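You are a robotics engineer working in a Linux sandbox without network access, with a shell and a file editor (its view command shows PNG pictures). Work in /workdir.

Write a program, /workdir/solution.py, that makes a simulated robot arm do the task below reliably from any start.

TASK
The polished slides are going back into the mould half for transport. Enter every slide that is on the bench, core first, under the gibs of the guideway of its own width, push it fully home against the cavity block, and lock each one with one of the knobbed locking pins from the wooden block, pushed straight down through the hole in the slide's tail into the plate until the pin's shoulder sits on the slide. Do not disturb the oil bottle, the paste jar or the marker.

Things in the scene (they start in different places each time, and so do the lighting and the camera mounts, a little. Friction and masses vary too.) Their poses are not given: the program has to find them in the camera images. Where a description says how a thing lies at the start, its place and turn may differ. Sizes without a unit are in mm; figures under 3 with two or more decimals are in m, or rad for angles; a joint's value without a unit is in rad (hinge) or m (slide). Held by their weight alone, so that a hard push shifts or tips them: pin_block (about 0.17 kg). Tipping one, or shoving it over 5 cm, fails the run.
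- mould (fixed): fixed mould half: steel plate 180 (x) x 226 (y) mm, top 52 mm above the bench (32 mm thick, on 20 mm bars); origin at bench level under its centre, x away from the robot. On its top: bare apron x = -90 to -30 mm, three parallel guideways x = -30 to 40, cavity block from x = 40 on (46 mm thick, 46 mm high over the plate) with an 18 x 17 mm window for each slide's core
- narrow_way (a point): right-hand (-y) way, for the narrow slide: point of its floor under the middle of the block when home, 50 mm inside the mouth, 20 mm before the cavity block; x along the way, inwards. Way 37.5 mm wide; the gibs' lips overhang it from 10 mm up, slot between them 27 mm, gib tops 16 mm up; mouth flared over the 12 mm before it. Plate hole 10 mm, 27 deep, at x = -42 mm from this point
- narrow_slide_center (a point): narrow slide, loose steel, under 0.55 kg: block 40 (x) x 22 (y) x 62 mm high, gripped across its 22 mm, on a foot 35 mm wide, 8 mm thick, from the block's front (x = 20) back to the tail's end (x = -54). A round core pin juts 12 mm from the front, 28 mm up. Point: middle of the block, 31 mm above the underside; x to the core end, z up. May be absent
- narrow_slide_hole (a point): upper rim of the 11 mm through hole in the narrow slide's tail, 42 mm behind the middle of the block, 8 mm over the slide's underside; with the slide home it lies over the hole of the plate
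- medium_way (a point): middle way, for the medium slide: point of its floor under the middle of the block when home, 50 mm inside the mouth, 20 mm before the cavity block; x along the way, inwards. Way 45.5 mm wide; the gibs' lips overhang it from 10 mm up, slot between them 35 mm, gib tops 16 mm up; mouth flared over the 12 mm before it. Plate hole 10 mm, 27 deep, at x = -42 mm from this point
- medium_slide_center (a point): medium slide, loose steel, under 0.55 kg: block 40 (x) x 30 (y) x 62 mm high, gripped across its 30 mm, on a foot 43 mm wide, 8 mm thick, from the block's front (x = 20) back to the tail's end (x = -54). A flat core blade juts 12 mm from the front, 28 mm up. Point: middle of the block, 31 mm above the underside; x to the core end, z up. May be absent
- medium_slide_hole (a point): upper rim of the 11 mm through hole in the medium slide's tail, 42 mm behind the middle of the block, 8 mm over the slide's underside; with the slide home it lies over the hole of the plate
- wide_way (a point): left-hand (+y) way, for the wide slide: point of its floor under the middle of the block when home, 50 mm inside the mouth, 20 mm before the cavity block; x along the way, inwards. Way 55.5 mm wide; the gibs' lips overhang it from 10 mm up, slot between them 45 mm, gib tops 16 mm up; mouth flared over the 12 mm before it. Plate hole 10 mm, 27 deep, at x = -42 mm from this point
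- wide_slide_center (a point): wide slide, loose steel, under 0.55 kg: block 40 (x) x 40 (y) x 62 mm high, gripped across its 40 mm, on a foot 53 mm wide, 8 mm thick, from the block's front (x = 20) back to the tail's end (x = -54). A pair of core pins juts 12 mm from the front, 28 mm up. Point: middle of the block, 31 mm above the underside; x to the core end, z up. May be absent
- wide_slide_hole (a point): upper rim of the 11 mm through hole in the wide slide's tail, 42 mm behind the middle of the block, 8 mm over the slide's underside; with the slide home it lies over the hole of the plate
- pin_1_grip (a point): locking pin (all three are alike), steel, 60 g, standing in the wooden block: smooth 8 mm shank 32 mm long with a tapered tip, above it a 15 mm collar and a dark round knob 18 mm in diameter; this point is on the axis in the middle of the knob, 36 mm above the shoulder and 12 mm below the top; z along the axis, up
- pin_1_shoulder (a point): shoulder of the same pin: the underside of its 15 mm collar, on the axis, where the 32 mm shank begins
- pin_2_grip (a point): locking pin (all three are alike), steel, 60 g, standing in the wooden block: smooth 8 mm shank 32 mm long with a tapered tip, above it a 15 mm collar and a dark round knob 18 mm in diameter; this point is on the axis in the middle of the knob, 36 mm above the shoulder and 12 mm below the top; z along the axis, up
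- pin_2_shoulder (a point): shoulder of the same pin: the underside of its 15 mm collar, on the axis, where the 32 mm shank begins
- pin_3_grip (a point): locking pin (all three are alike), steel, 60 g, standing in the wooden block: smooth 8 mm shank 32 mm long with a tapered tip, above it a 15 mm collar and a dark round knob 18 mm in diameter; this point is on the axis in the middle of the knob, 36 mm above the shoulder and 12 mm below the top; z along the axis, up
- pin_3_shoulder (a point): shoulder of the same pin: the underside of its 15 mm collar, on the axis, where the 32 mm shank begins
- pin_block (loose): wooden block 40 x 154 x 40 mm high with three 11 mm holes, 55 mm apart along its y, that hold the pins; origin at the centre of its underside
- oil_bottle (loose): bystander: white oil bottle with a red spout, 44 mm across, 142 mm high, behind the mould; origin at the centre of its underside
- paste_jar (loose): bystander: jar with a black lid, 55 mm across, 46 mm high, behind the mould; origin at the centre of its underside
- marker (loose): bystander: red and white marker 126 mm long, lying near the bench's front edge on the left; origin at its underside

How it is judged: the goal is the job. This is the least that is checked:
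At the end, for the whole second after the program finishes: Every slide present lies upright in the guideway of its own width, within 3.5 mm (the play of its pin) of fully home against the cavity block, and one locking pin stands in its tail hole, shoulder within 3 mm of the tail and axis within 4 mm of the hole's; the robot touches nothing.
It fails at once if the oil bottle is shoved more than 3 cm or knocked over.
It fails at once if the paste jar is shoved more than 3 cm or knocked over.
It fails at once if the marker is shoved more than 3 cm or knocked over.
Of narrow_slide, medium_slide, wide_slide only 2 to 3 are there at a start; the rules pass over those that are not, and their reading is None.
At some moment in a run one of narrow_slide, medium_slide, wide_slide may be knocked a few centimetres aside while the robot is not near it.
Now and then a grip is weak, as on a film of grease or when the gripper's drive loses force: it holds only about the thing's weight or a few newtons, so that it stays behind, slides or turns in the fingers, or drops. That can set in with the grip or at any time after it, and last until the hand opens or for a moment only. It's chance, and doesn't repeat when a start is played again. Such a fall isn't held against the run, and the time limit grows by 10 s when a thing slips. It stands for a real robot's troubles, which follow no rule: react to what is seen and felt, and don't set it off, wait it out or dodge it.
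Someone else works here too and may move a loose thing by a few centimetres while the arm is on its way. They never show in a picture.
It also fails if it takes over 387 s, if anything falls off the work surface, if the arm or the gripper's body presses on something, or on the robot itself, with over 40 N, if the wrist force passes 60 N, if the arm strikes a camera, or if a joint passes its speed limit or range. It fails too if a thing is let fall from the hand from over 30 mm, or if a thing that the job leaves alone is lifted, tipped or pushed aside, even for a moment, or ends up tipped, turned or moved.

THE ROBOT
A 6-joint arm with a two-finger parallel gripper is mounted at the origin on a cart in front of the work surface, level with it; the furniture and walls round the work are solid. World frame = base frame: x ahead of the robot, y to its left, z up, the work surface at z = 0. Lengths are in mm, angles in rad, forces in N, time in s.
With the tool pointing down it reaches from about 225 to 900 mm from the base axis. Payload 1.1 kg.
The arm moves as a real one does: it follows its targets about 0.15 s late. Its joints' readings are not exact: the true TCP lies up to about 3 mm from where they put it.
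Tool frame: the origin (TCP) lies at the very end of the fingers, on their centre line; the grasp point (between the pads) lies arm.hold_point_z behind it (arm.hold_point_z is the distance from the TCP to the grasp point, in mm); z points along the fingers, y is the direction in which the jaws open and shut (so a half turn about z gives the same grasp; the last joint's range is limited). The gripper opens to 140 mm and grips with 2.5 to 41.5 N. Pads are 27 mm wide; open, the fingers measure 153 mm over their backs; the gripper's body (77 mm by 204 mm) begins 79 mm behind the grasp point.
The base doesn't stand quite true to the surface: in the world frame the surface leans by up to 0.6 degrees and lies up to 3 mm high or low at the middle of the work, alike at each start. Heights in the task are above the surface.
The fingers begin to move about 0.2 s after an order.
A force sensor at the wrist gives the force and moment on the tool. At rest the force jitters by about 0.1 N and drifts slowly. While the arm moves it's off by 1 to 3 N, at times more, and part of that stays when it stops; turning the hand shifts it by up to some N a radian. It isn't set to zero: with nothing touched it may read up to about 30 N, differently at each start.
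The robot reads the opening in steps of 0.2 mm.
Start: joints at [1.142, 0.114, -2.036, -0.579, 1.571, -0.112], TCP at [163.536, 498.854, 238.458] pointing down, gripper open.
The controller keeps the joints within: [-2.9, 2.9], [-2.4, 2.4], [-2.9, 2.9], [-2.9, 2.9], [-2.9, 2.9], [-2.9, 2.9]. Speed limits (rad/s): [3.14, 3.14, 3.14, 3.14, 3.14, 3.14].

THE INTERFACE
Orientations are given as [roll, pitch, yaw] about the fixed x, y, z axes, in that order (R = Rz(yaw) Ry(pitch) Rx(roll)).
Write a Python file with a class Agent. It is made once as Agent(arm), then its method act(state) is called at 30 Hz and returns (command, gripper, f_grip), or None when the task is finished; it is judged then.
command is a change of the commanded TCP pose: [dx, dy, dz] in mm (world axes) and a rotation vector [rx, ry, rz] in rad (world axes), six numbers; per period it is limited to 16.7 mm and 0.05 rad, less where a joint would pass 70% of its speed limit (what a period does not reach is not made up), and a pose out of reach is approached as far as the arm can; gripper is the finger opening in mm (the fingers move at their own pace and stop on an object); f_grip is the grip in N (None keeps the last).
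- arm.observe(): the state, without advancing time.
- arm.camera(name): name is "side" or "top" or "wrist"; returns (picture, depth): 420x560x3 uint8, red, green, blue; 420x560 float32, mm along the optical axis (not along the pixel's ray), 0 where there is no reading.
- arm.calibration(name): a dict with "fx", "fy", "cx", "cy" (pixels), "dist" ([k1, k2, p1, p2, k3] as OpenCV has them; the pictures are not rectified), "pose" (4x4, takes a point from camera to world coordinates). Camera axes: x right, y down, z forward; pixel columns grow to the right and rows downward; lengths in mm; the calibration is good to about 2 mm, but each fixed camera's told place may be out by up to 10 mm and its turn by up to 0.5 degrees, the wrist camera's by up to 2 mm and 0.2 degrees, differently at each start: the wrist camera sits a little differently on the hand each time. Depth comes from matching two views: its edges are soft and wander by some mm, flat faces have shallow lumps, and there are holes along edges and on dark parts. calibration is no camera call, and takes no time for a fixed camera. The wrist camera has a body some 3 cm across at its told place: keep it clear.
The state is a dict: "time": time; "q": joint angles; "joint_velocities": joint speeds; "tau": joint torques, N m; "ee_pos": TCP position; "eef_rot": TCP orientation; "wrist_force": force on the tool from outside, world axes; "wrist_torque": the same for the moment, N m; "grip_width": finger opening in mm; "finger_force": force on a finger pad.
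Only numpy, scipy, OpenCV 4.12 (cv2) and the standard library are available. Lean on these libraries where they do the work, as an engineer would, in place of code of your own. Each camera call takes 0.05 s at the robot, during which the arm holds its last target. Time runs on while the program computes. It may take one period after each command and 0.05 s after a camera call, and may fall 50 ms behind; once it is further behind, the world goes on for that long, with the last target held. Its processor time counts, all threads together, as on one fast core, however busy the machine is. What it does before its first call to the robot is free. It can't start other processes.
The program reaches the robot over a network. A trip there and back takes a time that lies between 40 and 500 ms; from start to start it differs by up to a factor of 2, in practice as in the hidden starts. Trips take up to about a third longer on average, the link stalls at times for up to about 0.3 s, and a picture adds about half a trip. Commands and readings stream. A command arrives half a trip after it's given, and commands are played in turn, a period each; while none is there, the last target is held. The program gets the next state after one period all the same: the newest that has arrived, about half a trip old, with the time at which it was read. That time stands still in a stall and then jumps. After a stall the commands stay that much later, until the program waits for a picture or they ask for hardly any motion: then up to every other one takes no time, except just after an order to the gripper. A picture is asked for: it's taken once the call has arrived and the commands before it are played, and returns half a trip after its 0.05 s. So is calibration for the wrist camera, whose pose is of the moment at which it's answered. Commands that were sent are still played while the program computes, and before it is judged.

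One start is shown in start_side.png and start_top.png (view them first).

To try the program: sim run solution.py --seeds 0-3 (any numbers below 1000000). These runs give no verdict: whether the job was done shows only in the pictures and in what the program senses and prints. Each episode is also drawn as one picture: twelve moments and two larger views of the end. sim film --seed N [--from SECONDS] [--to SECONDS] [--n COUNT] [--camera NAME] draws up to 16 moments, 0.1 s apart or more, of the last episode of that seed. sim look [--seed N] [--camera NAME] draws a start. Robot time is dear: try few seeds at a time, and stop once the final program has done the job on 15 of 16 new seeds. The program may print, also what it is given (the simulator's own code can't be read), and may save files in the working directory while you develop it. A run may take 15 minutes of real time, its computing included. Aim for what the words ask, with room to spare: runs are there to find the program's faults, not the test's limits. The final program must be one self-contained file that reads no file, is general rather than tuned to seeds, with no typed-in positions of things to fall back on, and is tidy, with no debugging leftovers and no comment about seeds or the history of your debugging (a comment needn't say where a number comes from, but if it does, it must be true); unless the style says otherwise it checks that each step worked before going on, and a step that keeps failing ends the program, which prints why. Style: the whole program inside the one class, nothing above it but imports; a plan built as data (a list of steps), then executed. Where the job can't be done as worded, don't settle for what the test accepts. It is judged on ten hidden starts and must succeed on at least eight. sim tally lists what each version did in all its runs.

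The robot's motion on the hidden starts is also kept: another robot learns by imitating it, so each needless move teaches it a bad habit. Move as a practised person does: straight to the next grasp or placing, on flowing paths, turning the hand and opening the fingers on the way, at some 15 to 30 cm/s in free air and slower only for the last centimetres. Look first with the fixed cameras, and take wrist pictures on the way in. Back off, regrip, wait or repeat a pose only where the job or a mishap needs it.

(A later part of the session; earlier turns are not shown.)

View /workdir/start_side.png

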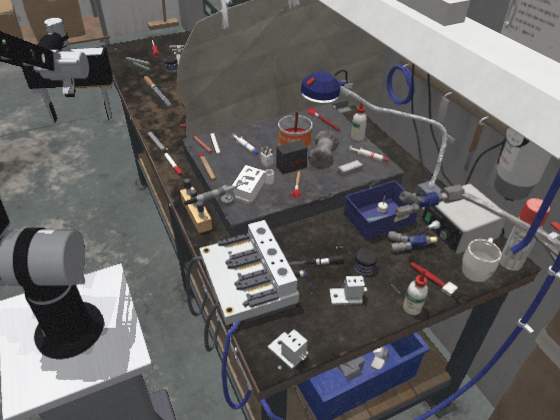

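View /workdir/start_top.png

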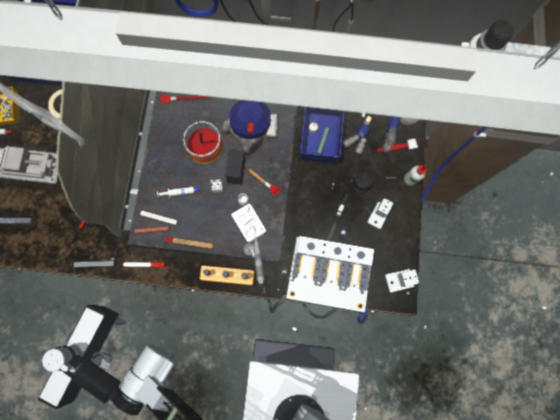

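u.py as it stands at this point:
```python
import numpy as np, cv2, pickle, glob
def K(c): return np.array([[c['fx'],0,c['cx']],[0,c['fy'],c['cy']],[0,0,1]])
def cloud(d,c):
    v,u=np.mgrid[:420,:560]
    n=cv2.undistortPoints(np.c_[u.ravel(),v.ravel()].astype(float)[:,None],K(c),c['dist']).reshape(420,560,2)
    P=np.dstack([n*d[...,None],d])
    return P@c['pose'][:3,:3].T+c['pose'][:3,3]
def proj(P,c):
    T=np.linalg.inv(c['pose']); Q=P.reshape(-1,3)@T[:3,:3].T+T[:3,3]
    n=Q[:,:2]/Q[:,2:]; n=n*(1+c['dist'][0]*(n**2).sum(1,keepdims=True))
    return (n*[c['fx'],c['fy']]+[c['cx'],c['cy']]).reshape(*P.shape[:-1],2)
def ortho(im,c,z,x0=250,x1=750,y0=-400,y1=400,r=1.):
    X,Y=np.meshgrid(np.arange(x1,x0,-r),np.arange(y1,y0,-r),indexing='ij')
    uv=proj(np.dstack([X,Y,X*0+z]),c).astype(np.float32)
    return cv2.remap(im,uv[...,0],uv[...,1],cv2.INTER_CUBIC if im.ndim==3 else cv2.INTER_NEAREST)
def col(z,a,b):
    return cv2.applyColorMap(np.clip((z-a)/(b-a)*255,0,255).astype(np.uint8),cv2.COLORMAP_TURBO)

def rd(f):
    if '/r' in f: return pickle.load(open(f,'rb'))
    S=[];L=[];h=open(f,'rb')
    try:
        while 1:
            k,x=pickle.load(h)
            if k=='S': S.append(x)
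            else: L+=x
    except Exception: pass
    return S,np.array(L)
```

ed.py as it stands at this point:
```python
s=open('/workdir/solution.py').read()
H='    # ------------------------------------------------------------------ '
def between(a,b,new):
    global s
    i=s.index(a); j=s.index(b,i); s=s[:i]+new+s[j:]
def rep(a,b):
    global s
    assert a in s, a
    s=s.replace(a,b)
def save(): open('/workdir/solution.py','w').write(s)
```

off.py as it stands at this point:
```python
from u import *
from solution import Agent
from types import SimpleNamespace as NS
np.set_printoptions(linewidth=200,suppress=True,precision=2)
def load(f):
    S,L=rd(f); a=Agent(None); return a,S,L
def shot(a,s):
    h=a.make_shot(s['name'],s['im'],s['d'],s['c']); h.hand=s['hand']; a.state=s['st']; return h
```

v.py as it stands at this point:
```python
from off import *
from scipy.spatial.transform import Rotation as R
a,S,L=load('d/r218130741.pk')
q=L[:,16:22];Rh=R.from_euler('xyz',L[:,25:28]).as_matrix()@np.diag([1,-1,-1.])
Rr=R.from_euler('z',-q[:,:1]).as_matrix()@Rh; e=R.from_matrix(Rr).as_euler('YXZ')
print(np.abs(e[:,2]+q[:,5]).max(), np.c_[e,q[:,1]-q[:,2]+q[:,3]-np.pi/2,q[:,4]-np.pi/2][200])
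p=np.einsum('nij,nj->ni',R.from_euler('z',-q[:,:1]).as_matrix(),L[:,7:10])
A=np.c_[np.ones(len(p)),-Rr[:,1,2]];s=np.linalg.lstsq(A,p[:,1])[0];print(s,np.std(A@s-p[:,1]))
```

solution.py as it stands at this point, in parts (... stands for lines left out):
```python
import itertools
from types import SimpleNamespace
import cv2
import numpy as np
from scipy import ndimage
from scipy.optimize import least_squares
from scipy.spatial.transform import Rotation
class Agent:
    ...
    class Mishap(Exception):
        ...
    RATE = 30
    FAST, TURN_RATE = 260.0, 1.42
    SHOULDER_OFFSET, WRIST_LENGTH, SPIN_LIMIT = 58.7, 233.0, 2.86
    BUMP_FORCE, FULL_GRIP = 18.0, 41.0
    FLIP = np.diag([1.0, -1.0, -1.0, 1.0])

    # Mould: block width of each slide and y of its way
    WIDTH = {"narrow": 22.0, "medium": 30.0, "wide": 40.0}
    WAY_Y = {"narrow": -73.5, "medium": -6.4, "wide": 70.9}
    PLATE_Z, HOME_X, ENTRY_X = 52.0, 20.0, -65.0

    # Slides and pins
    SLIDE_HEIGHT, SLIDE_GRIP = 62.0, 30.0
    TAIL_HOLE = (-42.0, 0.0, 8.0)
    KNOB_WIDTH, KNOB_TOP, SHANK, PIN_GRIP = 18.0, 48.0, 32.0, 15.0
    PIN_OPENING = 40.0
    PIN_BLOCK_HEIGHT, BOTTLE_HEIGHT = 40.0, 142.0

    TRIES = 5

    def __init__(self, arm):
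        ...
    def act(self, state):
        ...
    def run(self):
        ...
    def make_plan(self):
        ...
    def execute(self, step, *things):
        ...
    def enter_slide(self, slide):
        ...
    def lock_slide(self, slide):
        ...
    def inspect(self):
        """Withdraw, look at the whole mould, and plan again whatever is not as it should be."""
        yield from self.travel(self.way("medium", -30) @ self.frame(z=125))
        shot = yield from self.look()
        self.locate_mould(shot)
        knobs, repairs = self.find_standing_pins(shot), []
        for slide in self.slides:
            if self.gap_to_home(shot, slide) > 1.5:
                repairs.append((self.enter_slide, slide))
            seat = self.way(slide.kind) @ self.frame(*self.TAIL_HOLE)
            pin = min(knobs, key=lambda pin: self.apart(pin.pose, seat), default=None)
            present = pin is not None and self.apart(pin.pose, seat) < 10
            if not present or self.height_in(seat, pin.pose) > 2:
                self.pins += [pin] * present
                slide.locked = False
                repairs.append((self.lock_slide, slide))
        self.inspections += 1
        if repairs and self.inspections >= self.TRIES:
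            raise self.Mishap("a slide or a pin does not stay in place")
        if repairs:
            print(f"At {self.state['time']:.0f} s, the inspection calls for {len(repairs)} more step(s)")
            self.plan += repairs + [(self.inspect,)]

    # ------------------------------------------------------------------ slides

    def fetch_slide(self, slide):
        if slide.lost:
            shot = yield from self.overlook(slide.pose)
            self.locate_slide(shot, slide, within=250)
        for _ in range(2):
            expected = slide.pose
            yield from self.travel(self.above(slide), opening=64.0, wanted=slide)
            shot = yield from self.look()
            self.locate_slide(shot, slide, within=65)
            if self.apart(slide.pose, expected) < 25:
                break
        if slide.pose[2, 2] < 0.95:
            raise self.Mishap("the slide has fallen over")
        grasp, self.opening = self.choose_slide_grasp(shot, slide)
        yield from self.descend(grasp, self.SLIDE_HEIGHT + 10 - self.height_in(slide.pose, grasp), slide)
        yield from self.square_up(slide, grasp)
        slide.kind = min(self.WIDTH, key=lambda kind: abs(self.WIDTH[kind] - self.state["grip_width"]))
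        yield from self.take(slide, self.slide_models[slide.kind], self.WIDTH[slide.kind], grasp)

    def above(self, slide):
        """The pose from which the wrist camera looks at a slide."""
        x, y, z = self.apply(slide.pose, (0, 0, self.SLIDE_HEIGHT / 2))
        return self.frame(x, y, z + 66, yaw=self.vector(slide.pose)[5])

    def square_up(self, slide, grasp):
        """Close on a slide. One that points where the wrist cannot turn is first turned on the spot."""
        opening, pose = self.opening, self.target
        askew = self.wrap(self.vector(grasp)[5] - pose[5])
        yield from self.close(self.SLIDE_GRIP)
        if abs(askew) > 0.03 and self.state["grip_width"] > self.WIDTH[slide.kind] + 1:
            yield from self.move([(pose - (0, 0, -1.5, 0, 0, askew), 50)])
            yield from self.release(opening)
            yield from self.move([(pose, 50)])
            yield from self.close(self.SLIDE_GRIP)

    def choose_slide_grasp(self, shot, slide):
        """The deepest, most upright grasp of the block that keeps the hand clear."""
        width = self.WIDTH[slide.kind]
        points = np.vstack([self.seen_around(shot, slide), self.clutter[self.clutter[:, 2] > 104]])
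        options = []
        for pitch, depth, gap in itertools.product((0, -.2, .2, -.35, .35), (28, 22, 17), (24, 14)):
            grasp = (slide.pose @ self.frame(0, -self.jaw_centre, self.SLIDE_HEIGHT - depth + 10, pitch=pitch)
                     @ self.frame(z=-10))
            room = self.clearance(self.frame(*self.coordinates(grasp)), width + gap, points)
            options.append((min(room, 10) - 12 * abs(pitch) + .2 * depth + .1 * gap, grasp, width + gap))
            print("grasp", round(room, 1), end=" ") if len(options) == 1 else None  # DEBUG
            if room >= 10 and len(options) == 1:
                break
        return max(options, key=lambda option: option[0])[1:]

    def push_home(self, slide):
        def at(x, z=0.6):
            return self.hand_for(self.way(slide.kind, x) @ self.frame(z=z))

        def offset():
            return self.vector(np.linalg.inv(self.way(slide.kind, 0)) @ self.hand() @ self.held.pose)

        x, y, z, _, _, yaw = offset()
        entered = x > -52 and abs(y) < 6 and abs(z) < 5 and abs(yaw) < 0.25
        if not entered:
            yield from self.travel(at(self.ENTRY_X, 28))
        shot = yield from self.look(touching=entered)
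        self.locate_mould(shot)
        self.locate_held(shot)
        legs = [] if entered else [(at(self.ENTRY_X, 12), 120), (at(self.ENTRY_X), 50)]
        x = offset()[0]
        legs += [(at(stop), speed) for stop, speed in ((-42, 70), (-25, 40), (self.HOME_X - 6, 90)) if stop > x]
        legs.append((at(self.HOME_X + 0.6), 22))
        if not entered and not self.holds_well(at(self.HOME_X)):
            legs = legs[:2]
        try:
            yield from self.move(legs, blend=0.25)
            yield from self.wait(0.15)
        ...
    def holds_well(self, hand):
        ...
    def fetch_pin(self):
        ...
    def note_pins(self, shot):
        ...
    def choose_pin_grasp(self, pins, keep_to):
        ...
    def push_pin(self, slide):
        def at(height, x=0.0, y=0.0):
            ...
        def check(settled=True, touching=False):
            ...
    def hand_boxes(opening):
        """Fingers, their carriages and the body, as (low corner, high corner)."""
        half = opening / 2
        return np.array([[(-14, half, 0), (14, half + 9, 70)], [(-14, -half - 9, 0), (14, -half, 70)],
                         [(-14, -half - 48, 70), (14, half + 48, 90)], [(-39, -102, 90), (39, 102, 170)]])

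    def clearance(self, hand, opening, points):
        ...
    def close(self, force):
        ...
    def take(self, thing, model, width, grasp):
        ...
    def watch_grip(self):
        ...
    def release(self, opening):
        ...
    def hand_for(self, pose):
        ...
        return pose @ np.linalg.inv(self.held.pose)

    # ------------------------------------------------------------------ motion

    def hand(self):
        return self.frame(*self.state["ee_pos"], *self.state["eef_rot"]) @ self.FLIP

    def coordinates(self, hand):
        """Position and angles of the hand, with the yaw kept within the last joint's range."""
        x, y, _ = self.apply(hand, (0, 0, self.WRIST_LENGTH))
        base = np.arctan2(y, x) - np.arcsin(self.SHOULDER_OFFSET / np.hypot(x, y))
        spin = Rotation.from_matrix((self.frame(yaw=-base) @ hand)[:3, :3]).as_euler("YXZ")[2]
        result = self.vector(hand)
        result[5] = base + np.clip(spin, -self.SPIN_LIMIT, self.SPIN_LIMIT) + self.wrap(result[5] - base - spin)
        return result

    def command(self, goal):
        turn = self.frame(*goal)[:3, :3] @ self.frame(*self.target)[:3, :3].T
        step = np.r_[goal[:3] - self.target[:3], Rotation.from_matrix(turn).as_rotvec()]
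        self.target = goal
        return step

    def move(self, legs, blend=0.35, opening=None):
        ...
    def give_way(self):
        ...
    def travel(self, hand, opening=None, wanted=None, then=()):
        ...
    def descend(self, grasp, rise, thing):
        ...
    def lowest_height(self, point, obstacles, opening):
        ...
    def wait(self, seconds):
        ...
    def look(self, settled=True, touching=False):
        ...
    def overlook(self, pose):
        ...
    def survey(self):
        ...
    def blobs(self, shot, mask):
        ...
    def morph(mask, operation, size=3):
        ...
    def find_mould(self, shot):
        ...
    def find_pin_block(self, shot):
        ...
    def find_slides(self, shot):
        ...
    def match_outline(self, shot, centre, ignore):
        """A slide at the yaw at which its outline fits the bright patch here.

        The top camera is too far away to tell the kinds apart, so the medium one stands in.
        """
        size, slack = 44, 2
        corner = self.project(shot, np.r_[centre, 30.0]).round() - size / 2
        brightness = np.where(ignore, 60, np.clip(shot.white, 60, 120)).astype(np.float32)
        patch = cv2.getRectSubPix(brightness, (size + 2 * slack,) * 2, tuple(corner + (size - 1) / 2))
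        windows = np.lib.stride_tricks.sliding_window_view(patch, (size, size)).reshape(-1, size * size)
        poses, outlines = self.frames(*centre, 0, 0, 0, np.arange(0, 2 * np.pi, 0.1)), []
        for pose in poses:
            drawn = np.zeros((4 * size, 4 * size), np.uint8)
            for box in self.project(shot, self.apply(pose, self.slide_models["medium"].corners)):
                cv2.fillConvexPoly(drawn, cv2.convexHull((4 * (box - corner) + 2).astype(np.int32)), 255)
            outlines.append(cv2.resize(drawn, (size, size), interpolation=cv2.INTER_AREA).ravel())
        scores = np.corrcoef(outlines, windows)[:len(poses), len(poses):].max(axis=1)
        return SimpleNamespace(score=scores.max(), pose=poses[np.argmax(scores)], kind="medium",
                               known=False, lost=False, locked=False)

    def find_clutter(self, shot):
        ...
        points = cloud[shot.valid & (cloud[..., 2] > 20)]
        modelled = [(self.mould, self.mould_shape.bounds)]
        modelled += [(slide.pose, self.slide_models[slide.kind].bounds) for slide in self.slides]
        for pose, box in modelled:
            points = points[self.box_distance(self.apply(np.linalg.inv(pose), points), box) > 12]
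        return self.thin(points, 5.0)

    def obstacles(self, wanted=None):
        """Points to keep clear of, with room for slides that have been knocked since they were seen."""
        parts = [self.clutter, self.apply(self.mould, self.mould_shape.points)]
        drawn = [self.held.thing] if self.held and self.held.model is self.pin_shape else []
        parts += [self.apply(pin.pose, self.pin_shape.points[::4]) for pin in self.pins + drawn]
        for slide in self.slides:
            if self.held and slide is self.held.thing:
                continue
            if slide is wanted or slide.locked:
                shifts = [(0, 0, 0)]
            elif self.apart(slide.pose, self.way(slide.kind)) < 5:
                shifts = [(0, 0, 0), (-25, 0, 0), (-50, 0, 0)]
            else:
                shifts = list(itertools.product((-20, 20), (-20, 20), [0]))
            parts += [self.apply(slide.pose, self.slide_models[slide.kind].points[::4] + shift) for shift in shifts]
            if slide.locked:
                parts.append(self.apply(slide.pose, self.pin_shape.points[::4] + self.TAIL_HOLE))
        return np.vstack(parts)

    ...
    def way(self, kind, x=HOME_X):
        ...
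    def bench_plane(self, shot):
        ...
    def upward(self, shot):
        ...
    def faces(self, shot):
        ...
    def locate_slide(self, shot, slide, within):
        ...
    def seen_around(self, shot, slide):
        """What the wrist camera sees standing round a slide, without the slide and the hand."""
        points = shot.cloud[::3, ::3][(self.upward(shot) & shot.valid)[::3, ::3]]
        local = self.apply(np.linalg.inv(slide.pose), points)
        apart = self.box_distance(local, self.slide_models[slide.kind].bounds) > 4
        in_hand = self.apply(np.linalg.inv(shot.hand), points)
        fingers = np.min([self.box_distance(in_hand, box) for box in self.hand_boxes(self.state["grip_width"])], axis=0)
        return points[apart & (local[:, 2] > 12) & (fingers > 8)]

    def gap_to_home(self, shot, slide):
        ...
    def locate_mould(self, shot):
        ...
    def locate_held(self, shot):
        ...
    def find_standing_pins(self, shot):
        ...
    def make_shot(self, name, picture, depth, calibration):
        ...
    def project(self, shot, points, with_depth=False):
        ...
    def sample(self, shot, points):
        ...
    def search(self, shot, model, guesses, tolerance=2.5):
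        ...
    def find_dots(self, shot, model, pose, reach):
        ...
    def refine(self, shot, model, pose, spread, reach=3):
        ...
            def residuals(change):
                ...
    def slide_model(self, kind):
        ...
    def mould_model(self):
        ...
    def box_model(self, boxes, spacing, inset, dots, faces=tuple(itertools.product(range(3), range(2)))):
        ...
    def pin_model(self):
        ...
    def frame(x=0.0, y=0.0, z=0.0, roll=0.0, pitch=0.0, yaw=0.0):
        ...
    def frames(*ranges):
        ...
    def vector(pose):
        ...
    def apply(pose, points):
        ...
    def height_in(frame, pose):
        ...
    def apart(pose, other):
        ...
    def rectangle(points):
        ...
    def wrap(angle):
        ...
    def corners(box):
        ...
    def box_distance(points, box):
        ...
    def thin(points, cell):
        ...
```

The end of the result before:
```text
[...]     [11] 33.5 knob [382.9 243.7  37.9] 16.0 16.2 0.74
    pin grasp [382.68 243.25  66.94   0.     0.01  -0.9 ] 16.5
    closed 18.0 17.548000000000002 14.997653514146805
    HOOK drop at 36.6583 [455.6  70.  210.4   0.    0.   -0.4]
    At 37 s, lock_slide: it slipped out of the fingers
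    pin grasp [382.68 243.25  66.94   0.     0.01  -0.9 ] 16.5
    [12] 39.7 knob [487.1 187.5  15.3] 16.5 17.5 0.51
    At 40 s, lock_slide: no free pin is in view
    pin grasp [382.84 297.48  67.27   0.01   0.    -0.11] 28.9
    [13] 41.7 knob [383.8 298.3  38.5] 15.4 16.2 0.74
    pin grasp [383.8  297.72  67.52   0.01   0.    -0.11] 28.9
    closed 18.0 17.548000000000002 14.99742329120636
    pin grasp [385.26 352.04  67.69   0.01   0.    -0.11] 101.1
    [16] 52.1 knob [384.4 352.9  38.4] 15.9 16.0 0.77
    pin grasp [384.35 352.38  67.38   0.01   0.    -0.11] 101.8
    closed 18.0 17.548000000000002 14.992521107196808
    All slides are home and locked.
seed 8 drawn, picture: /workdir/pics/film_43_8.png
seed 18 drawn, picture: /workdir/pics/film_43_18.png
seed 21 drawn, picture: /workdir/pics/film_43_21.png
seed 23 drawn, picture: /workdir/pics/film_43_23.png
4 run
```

```bash
cd /workdir; python3 - <<'E'
from u import *
I=[]
for f,ii in [('s219937157',(2,3)),('s219937036',(3,)),('s219936995',(2,3)),('s219937045',(3,))]:
    S,L=rd('d/'+f+'.pk'); I+=[S[i]['im'][...,::-1] for i in ii]
cv2.imwrite('a.png',np.vstack([np.hstack(I[:3]),np.hstack(I[3:])]))
E
grep -A12 "HOOK drop at 9.2167" h2.log
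```

View /workdir/a.png

View /workdir/pics/film_43_23.png

```text
    HOOK drop at 9.2167 [584.8   2.1 148.3   0.   -0.    0.3]
    [3] 10.8 mould [515.2167 -13.9889  -2.8238   0.0067   0.0038  -0.1103] namespace(dots=20)
    score -1.52 slipped 0.41 held [ -0.  -0. -34.   0.   0.  -0.] [  8.701  -3.661 -53.469  -0.07   -0.362  -0.017] namespace(dots=2)
    [4] 12.6 mould [515.4061 -14.1153  -2.9748   0.0054   0.0053  -0.1095] namespace(dots=18)
    gap medium [-85.538  -1.43    0.102   0.     -0.      0.029] 0.71 namespace(dots=2)
    At 13 s, enter_slide: the slide stopped 86 mm short of home
    [5] 14.6 [(0.01, 'medium'), (0.37, 'medium'), (0.39, 'medium'), (0.71, 'medium')] slide medium [-0.213  0.164  0.088  0.    -0.003 -0.003] namespace(dots=2)
    grasp 30.2 closed 30.0 29.848 29.999284744262695
    [6] 17.8 mould [515.9397 -14.0324  -2.0204   0.0052   0.0033  -0.1098] namespace(dots=20)
    score 0.49 held [  0.    -0.24 -34.    -0.     0.     0.  ] [  0.588   0.214 -33.817  -0.002  -0.002  -0.002] namespace(dots=2)
    [7] 20.8 mould [516.8717 -14.1719  -1.445    0.0054  -0.001   -0.1094] namespace(dots=11)
    gap medium [ 0.212  0.093 -0.002 -0.     0.     0.001] 0.68 namespace(dots=2)
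    [8] 23.2 [(-0.2, 'wide'), (-0.12, 'wide'), (-0.12, 'wide'), (0.68, 'wide')] slide wide [ 2.47  -0.151 -0.706  0.007 -0.001 -0.011] namespace(dots=2)
```

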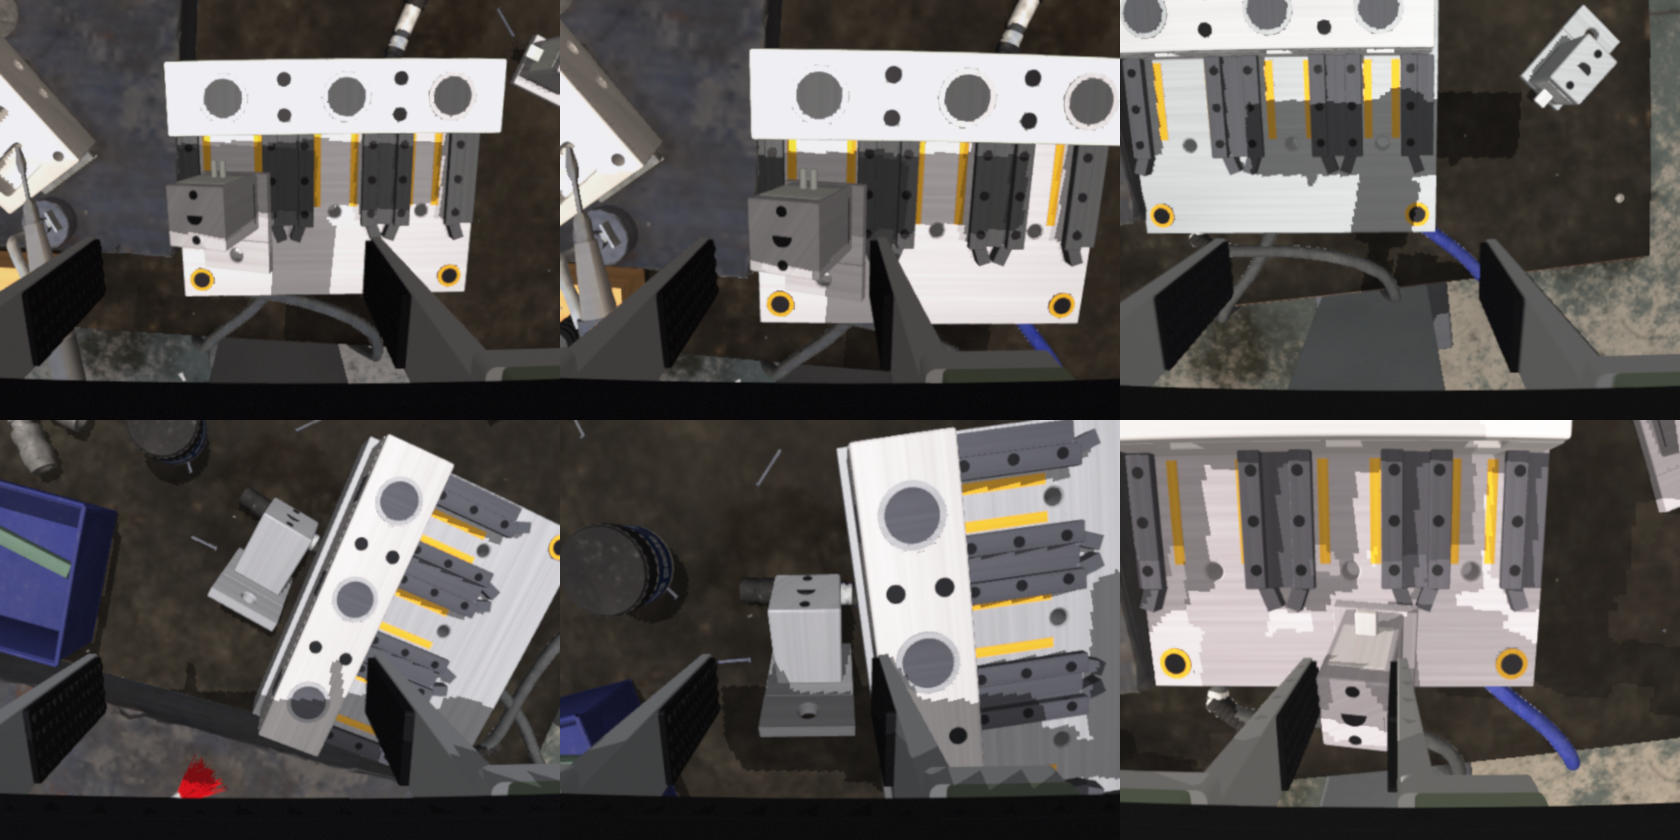

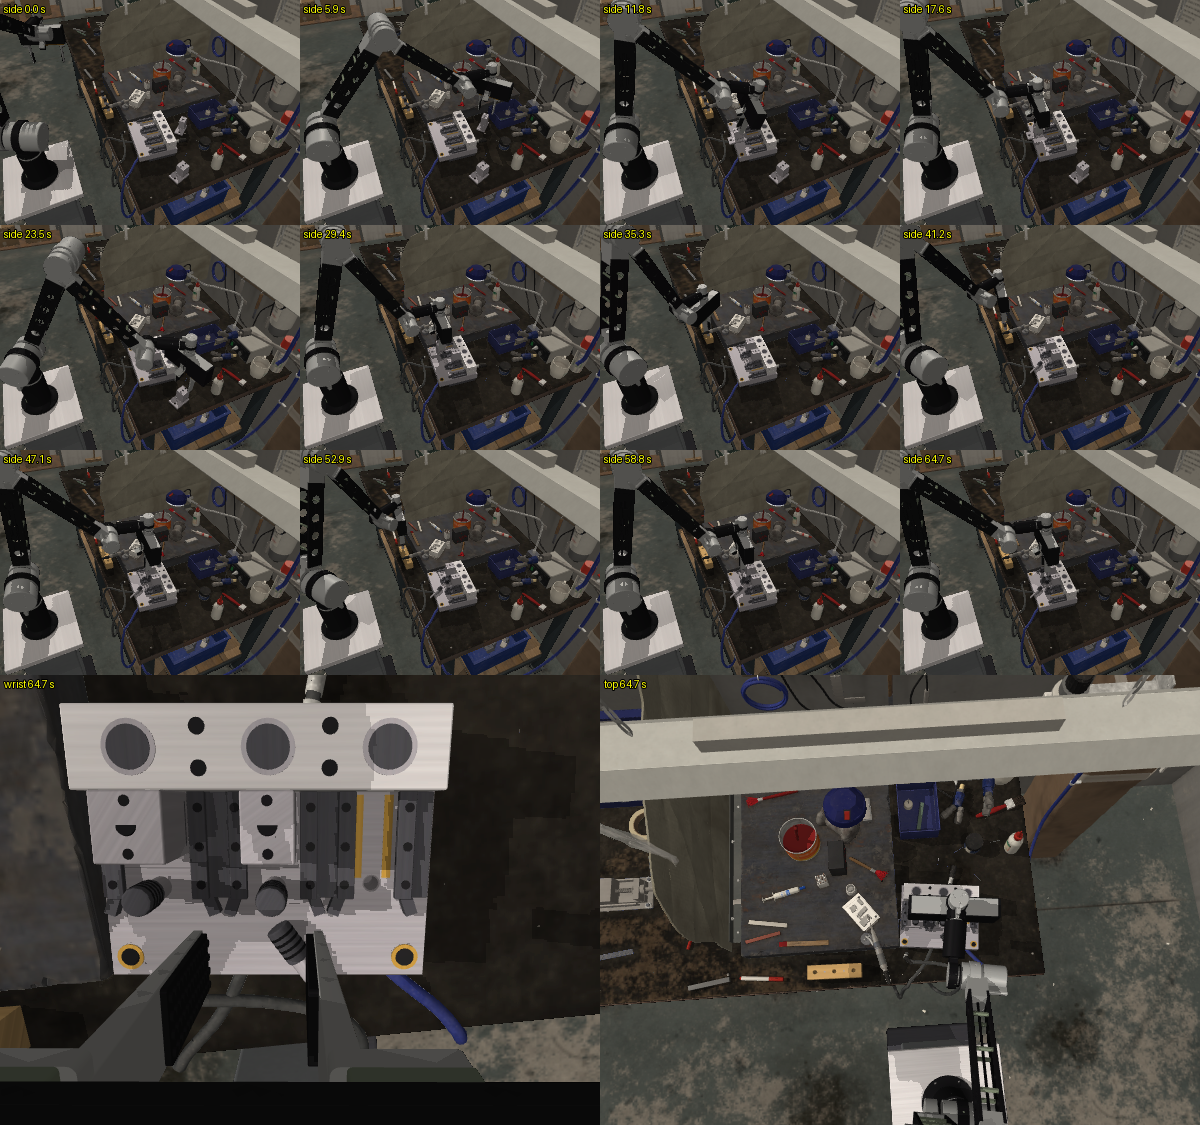

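```bash
cd /workdir; sim film --seed 18 --from 9.5 --to 12.5 --n 8 --camera side
```

```text
picture: /workdir/pics/part_0_18.png
```

View /workdir/pics/part_0_18.png

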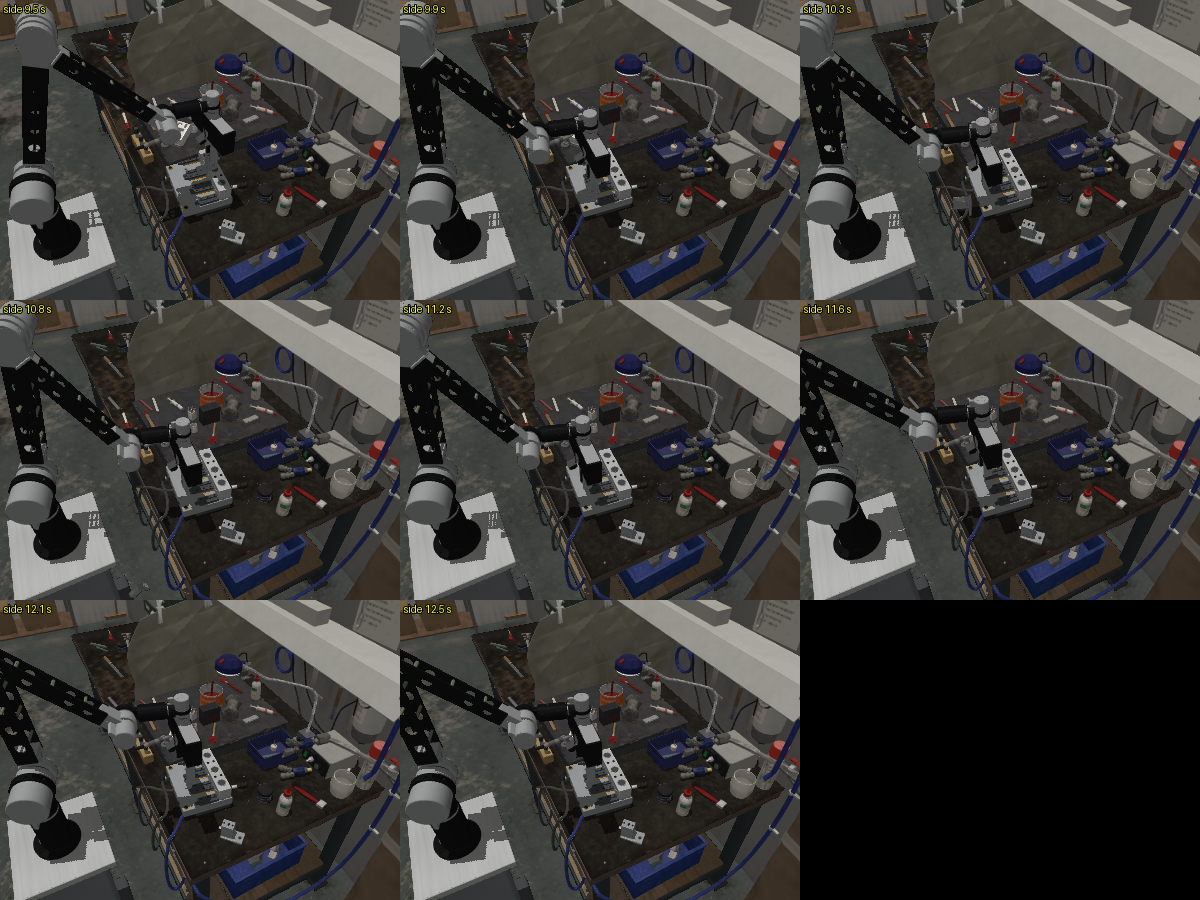

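```bash
cd /workdir; python3 - <<'E'
from ed import *
between('    def fetch_slide','    def square_up','''    def fetch_slide(self, slide):
        shot = yield from self.sight(slide)
        if slide.pose[2, 2] < self.UPRIGHT:
            yield from self.stand_up(shot, slide)
            shot = yield from self.sight(slide)
            if slide.pose[2, 2] < self.UPRIGHT:
                raise self.Mishap("the slide has fallen over again")
        if slide.stand is None:
            slide.stand = slide.pose
        grasp, self.opening = self.choose_slide_grasp(shot, slide)
        yield from self.descend(grasp, self.SLIDE_HEIGHT + 10 - self.height_in(slide.pose, grasp), slide)
        yield from self.square_up(slide, grasp)
        slide.kind = min(self.WIDTH, key=lambda kind: abs(self.WIDTH[kind] - self.state["grip_width"]))
        yield from self.take(slide, self.slide_models[slide.kind], self.WIDTH[slide.kind], grasp)

    def sight(self, slide):
        """Bring the hand above a slide and measure it; follow it if it has been moved far."""
        if slide.lost:
            shot = yield from self.overlook(slide.pose)
            slide.pose = slide.pose @ self.frame(x=70, yaw=np.pi / 2)  # Where to look next if this fails.
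            self.locate_slide(shot, slide, within=300)
        for _ in range(2):
            expected = slide.pose
            x, y, z = self.apply(expected, (0, 0, self.SLIDE_HEIGHT / 2))
            yaw = self.vector(expected)[5] if expected[2, 2] > self.UPRIGHT else self.target[5]
            yield from self.travel(self.frame(x, y, z + 66, yaw=yaw), opening=64.0, wanted=slide)
            shot = yield from self.look()
            self.locate_slide(shot, slide, within=70)
            if self.apart(slide.pose, expected) < 30:
                break
        return shot

    def stand_up(self, shot, slide):
        """Take a slide that leans or lies, and stand it on the spot where it was first found."""
        model, known = self.slide_models[slide.kind], self.obstacles(absent=slide)
        around = np.vstack([known, self.seen_around(shot, slide)])
        spots = [] if slide.stand is None else slide.stand @ self.frames(0, 0, 1.5, 0, 0, np.arange(12) * np.pi / 6)
        spots = [spot for spot in spots
                 if self.box_distance(self.apply(np.linalg.inv(spot), known), model.bounds).min() > 4]
        options = []
        for turn, pitch, depth in itertools.product(range(4), np.linspace(-1, 1, 11), (10, 4, -1)):
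            width = self.SLIDE_LENGTH if turn % 2 else self.WIDTH[slide.kind]
            hold = self.frame(z=50, pitch=pitch, yaw=turn * np.pi / 2) @ self.frame(0, -self.jaw_centre, -depth)
            grasp = slide.pose @ hold
            room = self.clearance(grasp, width + 14, around) if self.can_reach(grasp) else 0
            for spot in spots if room > 1 else []:
                if self.can_reach(spot @ hold):
                    room_there = self.clearance(spot @ hold, width + 14, known)
                    merit = min(room, room_there, 5) + 0.3 * depth + 10 * (grasp[2, 2] + hold[2, 2])
                    merit -= 0.5 * abs(self.coordinates(spot @ hold)[5] - self.coordinates(grasp)[5])
                    options += [(merit, grasp, spot, width)] * (room_there > 1)
        if not options:
            raise self.Mishap("the slide has fallen where the hand cannot stand it up")
        _, grasp, spot, width = max(options, key=lambda option: option[0])
        print("stand up", self.vector(grasp).round(2), self.vector(np.linalg.inv(slide.pose) @ grasp).round(2), self.vector(spot).round(2))  # DEBUG
        self.opening = width + 14
        yield from self.descend(grasp, 35, slide)
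        yield from self.close(self.FULL_GRIP)
        yield from self.take(slide, model, width, grasp)
        try:
            yield from self.travel(self.hand_for(spot), then=[(self.hand_for(spot), 40)])
            yield from self.wait(0.3)
        except self.Mishap:
            if self.held is None:
                raise
        yield from self.release(width + 14)

''')
rep('''        points = np.vstack([self.seen_around(shot, slide), self.clutter[self.clutter[:, 2] > 104]])
''','''        points = np.vstack([self.seen_around(shot, slide), self.clutter[self.clutter[:, 2] > 104]])
''')
rep("        return points[apart & (local[:, 2] > 12) & (fingers > 8)]","        return self.thin(points[apart & (fingers > 8)], 2.5)")
rep('"""What the wrist camera sees standing round a slide','"""What the wrist camera sees round a slide')
rep('''    def obstacles(self, wanted=None):''','''    def obstacles(self, wanted=None, absent=None):''')
rep("            if self.held and slide is self.held.thing:","            if slide is absent or (self.held and slide is self.held.thing):")
rep("known=False, lost=False, locked=False)","known=False, lost=False, locked=False, stand=None)")
rep("    SLIDE_HEIGHT, SLIDE_GRIP = 62.0, 30.0\n","    SLIDE_LENGTH, SLIDE_HEIGHT, SLIDE_GRIP = 40.0, 62.0, 30.0\n    UPRIGHT = np.cos(0.2)\n")
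rep('"""Fingers, their carriages and the body, as','"""Fingers, their carriages, the body, the camera and the wrist, as')
rep("[(-39, -102, 90), (39, 102, 170)]])","[(-39, -102, 90), (39, 102, 170)],\n                         [(45, -37, 150), (85, 3, 195)], [(-45, -45, 170), (45, 45, 280)]])")
between('    def coordinates','    def command','''    def posture(self, hand):
        """The first joint's angle, the hand's lean away from the base, and its spin about the last joint."""
        x, y, _ = self.apply(hand, (0, 0, self.WRIST_LENGTH))
        base = np.arctan2(y, x) - np.arcsin(self.SHOULDER_OFFSET / np.hypot(x, y))
        lean, _, spin = Rotation.from_matrix((self.frame(yaw=-base) @ hand)[:3, :3]).as_euler("YXZ")
        return base, lean, spin

    def can_reach(self, hand):
        """Whether the arm can take up a strongly tilted pose with its wrist well above the bench."""
        if hand[2, 2] < np.cos(1.01):
            return False
        _, lean, spin = self.posture(hand)
        radius = np.linalg.norm(self.apply(hand, (0, 0, self.WRIST_LENGTH))[:2])
        return lean > -0.55 and abs(spin) < self.SPIN_LIMIT - 0.2 and 320 < radius < 830

    def coordinates(self, hand):
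        """Position and angles of the hand, with the yaw kept within the last joint's range."""
        base, _, spin = self.posture(hand)
        result = self.vector(hand)
        result[5] = base + np.clip(spin, -self.SPIN_LIMIT, self.SPIN_LIMIT) + self.wrap(result[5] - base - spin)
        return result

''')
save()
E
python3 - <<'E'
import sys; sys.path.insert(0,'/workdir')
from off import *
import time
for f,i in [('s219937157',3),('s219936995',3)]:
    a,S,L=load('d/'+f+'.pk')
    class Arm:
        def camera(s,n): return S[0]['im'],S[0]['d']
        def calibration(s,n): return S[0]['c']
    a.arm=Arm(); a.state=S[0]['st']; a.survey()
    sl=min(a.slides,key=lambda x:a.apart(x.pose,S[1]['hand'])); a.locate_slide(shot(a,S[1]),sl,70); sl.stand=sl.pose
    sl.pose=S[i]['hand']; h=shot(a,S[i]); a.locate_slide(h,sl,70); a.target=a.coordinates(h.hand); t=time.time()
    try: next(a.stand_up(h,sl))
    except a.Mishap as e: print(e)
    print(time.time()-t)
E
```

```text
[(0.37, 'wide'), (0.39, 'wide'), (0.53, 'medium'), (0.7, 'wide')] slide wide [ 4.69  1.56 -3.4  -0.01 -0.    0.02] namespace(dots=2)
[(0.33, 'wide'), (0.38, 'wide'), (0.39, 'wide'), (0.65, 'wide')] slide wide [ -0.33 -10.48 -95.23  -0.35   0.    -0.  ] namespace(dots=2)
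Traceback (most recent call last):
  File "<stdin>", line 12, in <module>
  File "/workdir/solution.py", line 183, in stand_up
    options += [(merit, grasp, spot, width)] * (room_there > 1)
               ~~~~~~~~~~~~~~~~~~~~~~~~~~~~~~^~~~~~~~~~~~~~~~~~
TypeError: can't multiply sequence by non-int of type 'numpy.bool'
```

```bash
cd /workdir; python3 - <<'E'
from ed import *
between("            for spot in spots if room","        if not options","""            if room < 1:
                continue
            for spot in spots:
                place = spot @ hold
                room_there = self.clearance(place, width + 14, known) if self.can_reach(place) else 0
                if room_there > 1:
                    turning = abs(self.coordinates(place)[5] - self.coordinates(grasp)[5])
                    merit = min(room, room_there, 6) + 0.3 * depth + 10 * (grasp[2, 2] + place[2, 2]) - 0.5 * turning
                    options.append((merit, grasp, spot, width))
""")
rep("                self.pins += [pin] * present\n","                self.pins += [pin] if present else []\n")
save()
E
cat > v.py <<'E'
from off import *
import time
for f,i in [('s219937157',3),('s219936995',3)]:
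    a,S,L=load('d/'+f+'.pk')
    class Arm:
        def camera(s,n): return S[0]['im'],S[0]['d']
        def calibration(s,n): return S[0]['c']
    a.arm=Arm(); a.state=S[0]['st']; a.survey()
    sl=min(a.slides,key=lambda x:a.apart(x.pose,S[1]['hand'])); a.locate_slide(shot(a,S[1]),sl,70); sl.stand=sl.pose
    sl.pose=S[i]['hand']; h=shot(a,S[i]); a.locate_slide(h,sl,70); a.target=a.coordinates(h.hand); t=time.time()
    try: next(a.stand_up(h,sl))
    except a.Mishap as e: print(e)
    print(time.time()-t)
E
python3 v.py
cat > hook3.py <<'E'

_B2=Agent
class Agent(_B2):
    n=0; k=0; arm_drop=False
    def take(s,thing,model,width,grasp):
        yield from super().take(thing,model,width,grasp)
        s.n+=1
        if s.n==1: s.arm_drop=True; s.p0=s.target.copy(); s.dd=np.random.default_rng().uniform(20,130)
    def act(s,st):
        r=super().act(st)
        if r is None: return r
        if s.arm_drop and np.linalg.norm(s.target[:2]-s.p0[:2])>s.dd: s.arm_drop=False; s.k=8; print('HOOK drop at',st['time'],s.target.round(1))
        if s.k and s.held: s.k-=1; return r[0],s.held.width+2.5,r[2]
        return r
    def make_plan(s): return super().make_plan()[:1]
E
cat solution.py rec.py hook3.py > dev3.py
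sim run dev3.py --seeds 8,21,22,17 > h3.log 2>&1; grep -vE "mould \[|^    (knob|score)" h3.log
```

```text
[(0.37, 'wide'), (0.39, 'wide'), (0.53, 'medium'), (0.7, 'wide')] slide wide [ 4.69  1.56 -3.4  -0.01 -0.    0.02] namespace(dots=2)
[(0.33, 'wide'), (0.38, 'wide'), (0.39, 'wide'), (0.65, 'wide')] slide wide [ -0.33 -10.48 -95.23  -0.35   0.    -0.  ] namespace(dots=2)
stand up [486.06  78.13  94.91   0.     0.15   1.66] [-0.    1.99 40.2   0.   -0.2   1.57] [697.29  32.9   -1.9    0.    -0.01   0.15]
2.0348315238952637
[(0.1, 'narrow'), (0.1, 'narrow'), (0.51, 'medium'), (0.68, 'wide')] slide wide [11.46 -4.43 -2.71 -0.    0.01 -0.05] namespace(dots=2)
[(-0.02, 'wide'), (0.28, 'wide'), (0.29, 'wide'), (0.6, 'wide')] slide wide [-28.16  -0.36 -98.79  -0.01   1.17   0.01] namespace(dots=2)
the slide has fallen where the hand cannot stand it up
0.287581205368042
seed 8: ran (16.92 s, 1.07 s of it while the program computed)
  peaks (forces smoothed over 0.04 s; joint_speed as a share of its limit): {'wrist_N': 5.43, 'joint_speed': 0.46}
  printed:
    d/s220210186.pk
    [0] 0.0 [1] 4.8 [(0.4, 'wide'), (0.42, 'wide'), (0.52, 'medium'), (0.68, 'wide')] slide wide [ 4.713  1.534 -3.462 -0.007 -0.003  0.02 ] namespace(dots=2)
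    grasp 32.2 closed 40.0 39.852 29.993731677532196
    HOOK drop at 7.4917 [645.6  37.3 124.7  -0.   -0.    1.4]
    At 8 s, enter_slide: it slipped out of the fingers
    [2] 10.2 [(0.5, 'wide'), (0.5, 'wide'), (0.5, 'wide'), (0.6, 'wide')] slide wide [-66.565  27.088 -88.037  -1.671   1.041  -2.406] namespace(dots=0)
    [3] 12.1 [(0.35, 'wide'), (0.42, 'wide'), (0.56, 'wide'), (0.7, 'wide')] slide wide [ 0.038 -0.112  0.69   0.001  0.006 -0.001] namespace(dots=0)
    At 12 s, enter_slide: the slide has fallen where the hand cannot stand it up
    [4] 13.2 [(0.32, 'wide'), (0.36, 'wide'), (0.55, 'wide'), (0.69, 'wide')] slide wide [-0.045 -0.474  0.52  -0.008 -0.005 -0.006] namespace(dots=0)
    At 13 s, enter_slide: the slide has fallen where the hand cannot stand it up
    [5] 14.3 [(0.47, 'wide'), (0.47, 'wide'), (0.58, 'wide'), (0.73, 'wide')] slide wide [-0.119  0.335 -0.354  0.004  0.003 -0.001] namespace(dots=0)
    At 14 s, enter_slide: the slide has fallen where the hand cannot stand it up
    [6] 15.4 [(0.51, 'wide'), (0.51, 'wide'), (0.57, 'wide'), (0.72, 'wide')] slide wide [-0.268 -0.274 -0.406 -0.002  0.005 -0.001] namespace(dots=0)
    At 15 s, enter_slide: the slide has fallen where the hand cannot stand it up
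    Stopped: enter_slide: the slide has fallen where the hand cannot stand it up (5 tries)
seed 21: ran (17.53 s, 0.92 s of it while the program computed)
  peaks (forces smoothed over 0.04 s; joint_speed as a share of its limit): {'wrist_N': 4.32, 'joint_speed': 0.43}
  printed:
    d/s220210155.pk
    [0] 0.0 [1] 4.8 [(0.11, 'narrow'), (0.11, 'narrow'), (0.53, 'medium'), (0.7, 'wide')] slide wide [11.411 -4.448 -2.771 -0.005  0.005 -0.053] namespace(dots=2)
    grasp 4.7 closed 40.0 39.852 29.998937845230103
    HOOK drop at 8.0917 [639.9   8.3 154.2  -0.    0.   -2. ]
    At 9 s, enter_slide: it slipped out of the fingers
    [2] 10.8 [(0.4, 'wide'), (0.41, 'wide'), (0.42, 'wide'), (0.62, 'wide')] slide wide [166.261  71.659 -91.539   1.69    0.003  -1.96 ] namespace(dots=0)
    [3] 12.9 [(0.37, 'wide'), (0.38, 'wide'), (0.39, 'wide'), (0.76, 'wide')] slide wide [ 0.355 -0.434  1.024 -0.004 -0.007  0.001] namespace(dots=0)
    At 13 s, enter_slide: the slide has fallen where the hand cannot stand it up
    [4] 13.9 [(0.36, 'wide'), (0.37, 'wide'), (0.37, 'wide'), (0.78, 'wide')] slide wide [ 0.486 -0.036  0.516 -0.001 -0.001 -0.   ] namespace(dots=0)
    At 14 s, enter_slide: the slide has fallen where the hand cannot stand it up
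    [5] 15.0 [(0.36, 'wide'), (0.36, 'wide'), (0.37, 'wide'), (0.75, 'wide')] slide wide [-0.609  0.622 -0.647  0.006  0.011  0.   ] namespace(dots=0)
    At 15 s, enter_slide: the slide has fallen where the hand cannot stand it up
    [6] 16.0 [(0.36, 'wide'), (0.36, 'wide'), (0.37, 'wide'), (0.75, 'wide')] slide wide [ 0.442  0.232 -0.472 -0.002 -0.012 -0.001] namespace(dots=0)
    At 16 s, enter_slide: the slide has fallen where the hand cannot stand it up
    Stopped: enter_slide: the slide has fallen where the hand cannot stand it up (5 tries)
seed 22: ran (31.93 s, 0.92 s of it while the program computed)
  peaks (forces smoothed over 0.04 s; joint_speed as a share of its limit): {'wrist_N': 40.92, 'joint_speed': 0.68}
  printed:
    d/s220210186.pk
    [0] 0.0 [1] 4.6 [(0.43, 'medium'), (0.45, 'medium'), (0.55, 'narrow'), (0.7, 'medium')] slide medium [-5.389  5.452 -5.226  0.003  0.007 -0.022] namespace(dots=2)
    grasp 29.3 closed 30.0 29.848 29.985843300819397
    HOOK drop at 7.225 [ 474.9 -141.7  106.2    0.     0.    -0.9]
    At 8 s, enter_slide: it slipped out of the fingers
    [2] 9.7 [(0.19, 'medium'), (0.25, 'medium'), (0.39, 'medium'), (0.61, 'medium')] slide medium [-55.544  85.953 -62.923   1.692   0.01   -2.435] namespace(dots=0)
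    [3] 11.6 [(0.21, 'medium'), (0.25, 'medium'), (0.27, 'medium'), (0.75, 'medium')] slide medium [ 0.525 -0.513  0.586  0.003 -0.002  0.003] namespace(dots=0)
    stand up [ 424.3  -182.46    8.19    0.01   -0.89    0.32] [ 0.   -2.87 47.21 -0.    0.8   1.57] [ 444.39 -163.25   -3.73    0.01    0.     -0.98]
    closed 40.0 39.852 40.997629165649414
    At 19 s, enter_slide: bumped into something with 28 N
    [4] 23.2 [(0.08, 'medium'), (0.19, 'medium'), (0.22, 'medium'), (0.73, 'medium')] slide medium [-2.663 -4.139 -0.183 -0.082  0.03  -0.004] namespace(dots=2)
    grasp 22.2 closed 30.0 29.848 29.998413026332855
    gap medium [ 0.351  0.309 -0.064 -0.     0.     0.004] 0.67 namespace(dots=2)
    All slides are home and locked.
seed 17: ran (30.79 s, 0.72 s of it while the program computed)
  peaks (forces smoothed over 0.04 s; joint_speed as a share of its limit): {'wrist_N': 5.5, 'joint_speed': 0.54}
  printed:
    d/s220210154.pk
    [0] 0.0 [1] 5.4 [(0.41, 'medium'), (0.42, 'medium'), (0.57, 'narrow'), (0.73, 'medium')] slide medium [-6.256  9.968 -4.285 -0.007  0.007  0.041] namespace(dots=2)
    grasp 32.7 closed 30.0 29.848 29.994332492351532
    HOOK drop at 8.125 [ 435.2 -217.3  134.    -0.     0.    -2. ]
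    At 9 s, enter_slide: it slipped out of the fingers
    [2] 10.9 [(0.24, 'medium'), (0.3, 'medium'), (0.36, 'medium'), (0.71, 'medium')] slide medium [-42.985  26.037 -90.948   1.695  -0.007   0.042] namespace(dots=0)
    [3] 12.9 [(0.06, 'medium'), (0.46, 'medium'), (0.47, 'medium'), (0.77, 'medium')] slide medium [ 0.022 -0.121  0.641 -0.001 -0.018  0.005] namespace(dots=0)
    stand up [ 388.84 -272.13   12.34    0.01    0.9    -1.4 ] [ 0.    0.72 50.7  -0.   -0.8  -1.57] [ 458.75 -274.96   -2.78    0.01   -0.     -0.02]
    closed 40.0 39.688 40.99737346172333
    [4] 21.6 [(-0.11, 'medium'), (0.45, 'medium'), (0.47, 'medium'), (0.7, 'medium')] slide medium [ 0.572  1.136 -1.633 -0.001  0.001 -0.007] namespace(dots=2)
    grasp 32.6 closed 30.0 29.848 29.987908601760864
    gap medium [ 0.222 -0.124  0.005 -0.001  0.     0.   ] 0.62 namespace(dots=2)
    All slides are home and locked.
seed 8 drawn, picture: /workdir/pics/film_47_8.png
seed 17 drawn, picture: /workdir/pics/film_47_17.png
seed 21 drawn, picture: /workdir/pics/film_47_21.png
seed 22 drawn, picture: /workdir/pics/film_47_22.png
4 run
```

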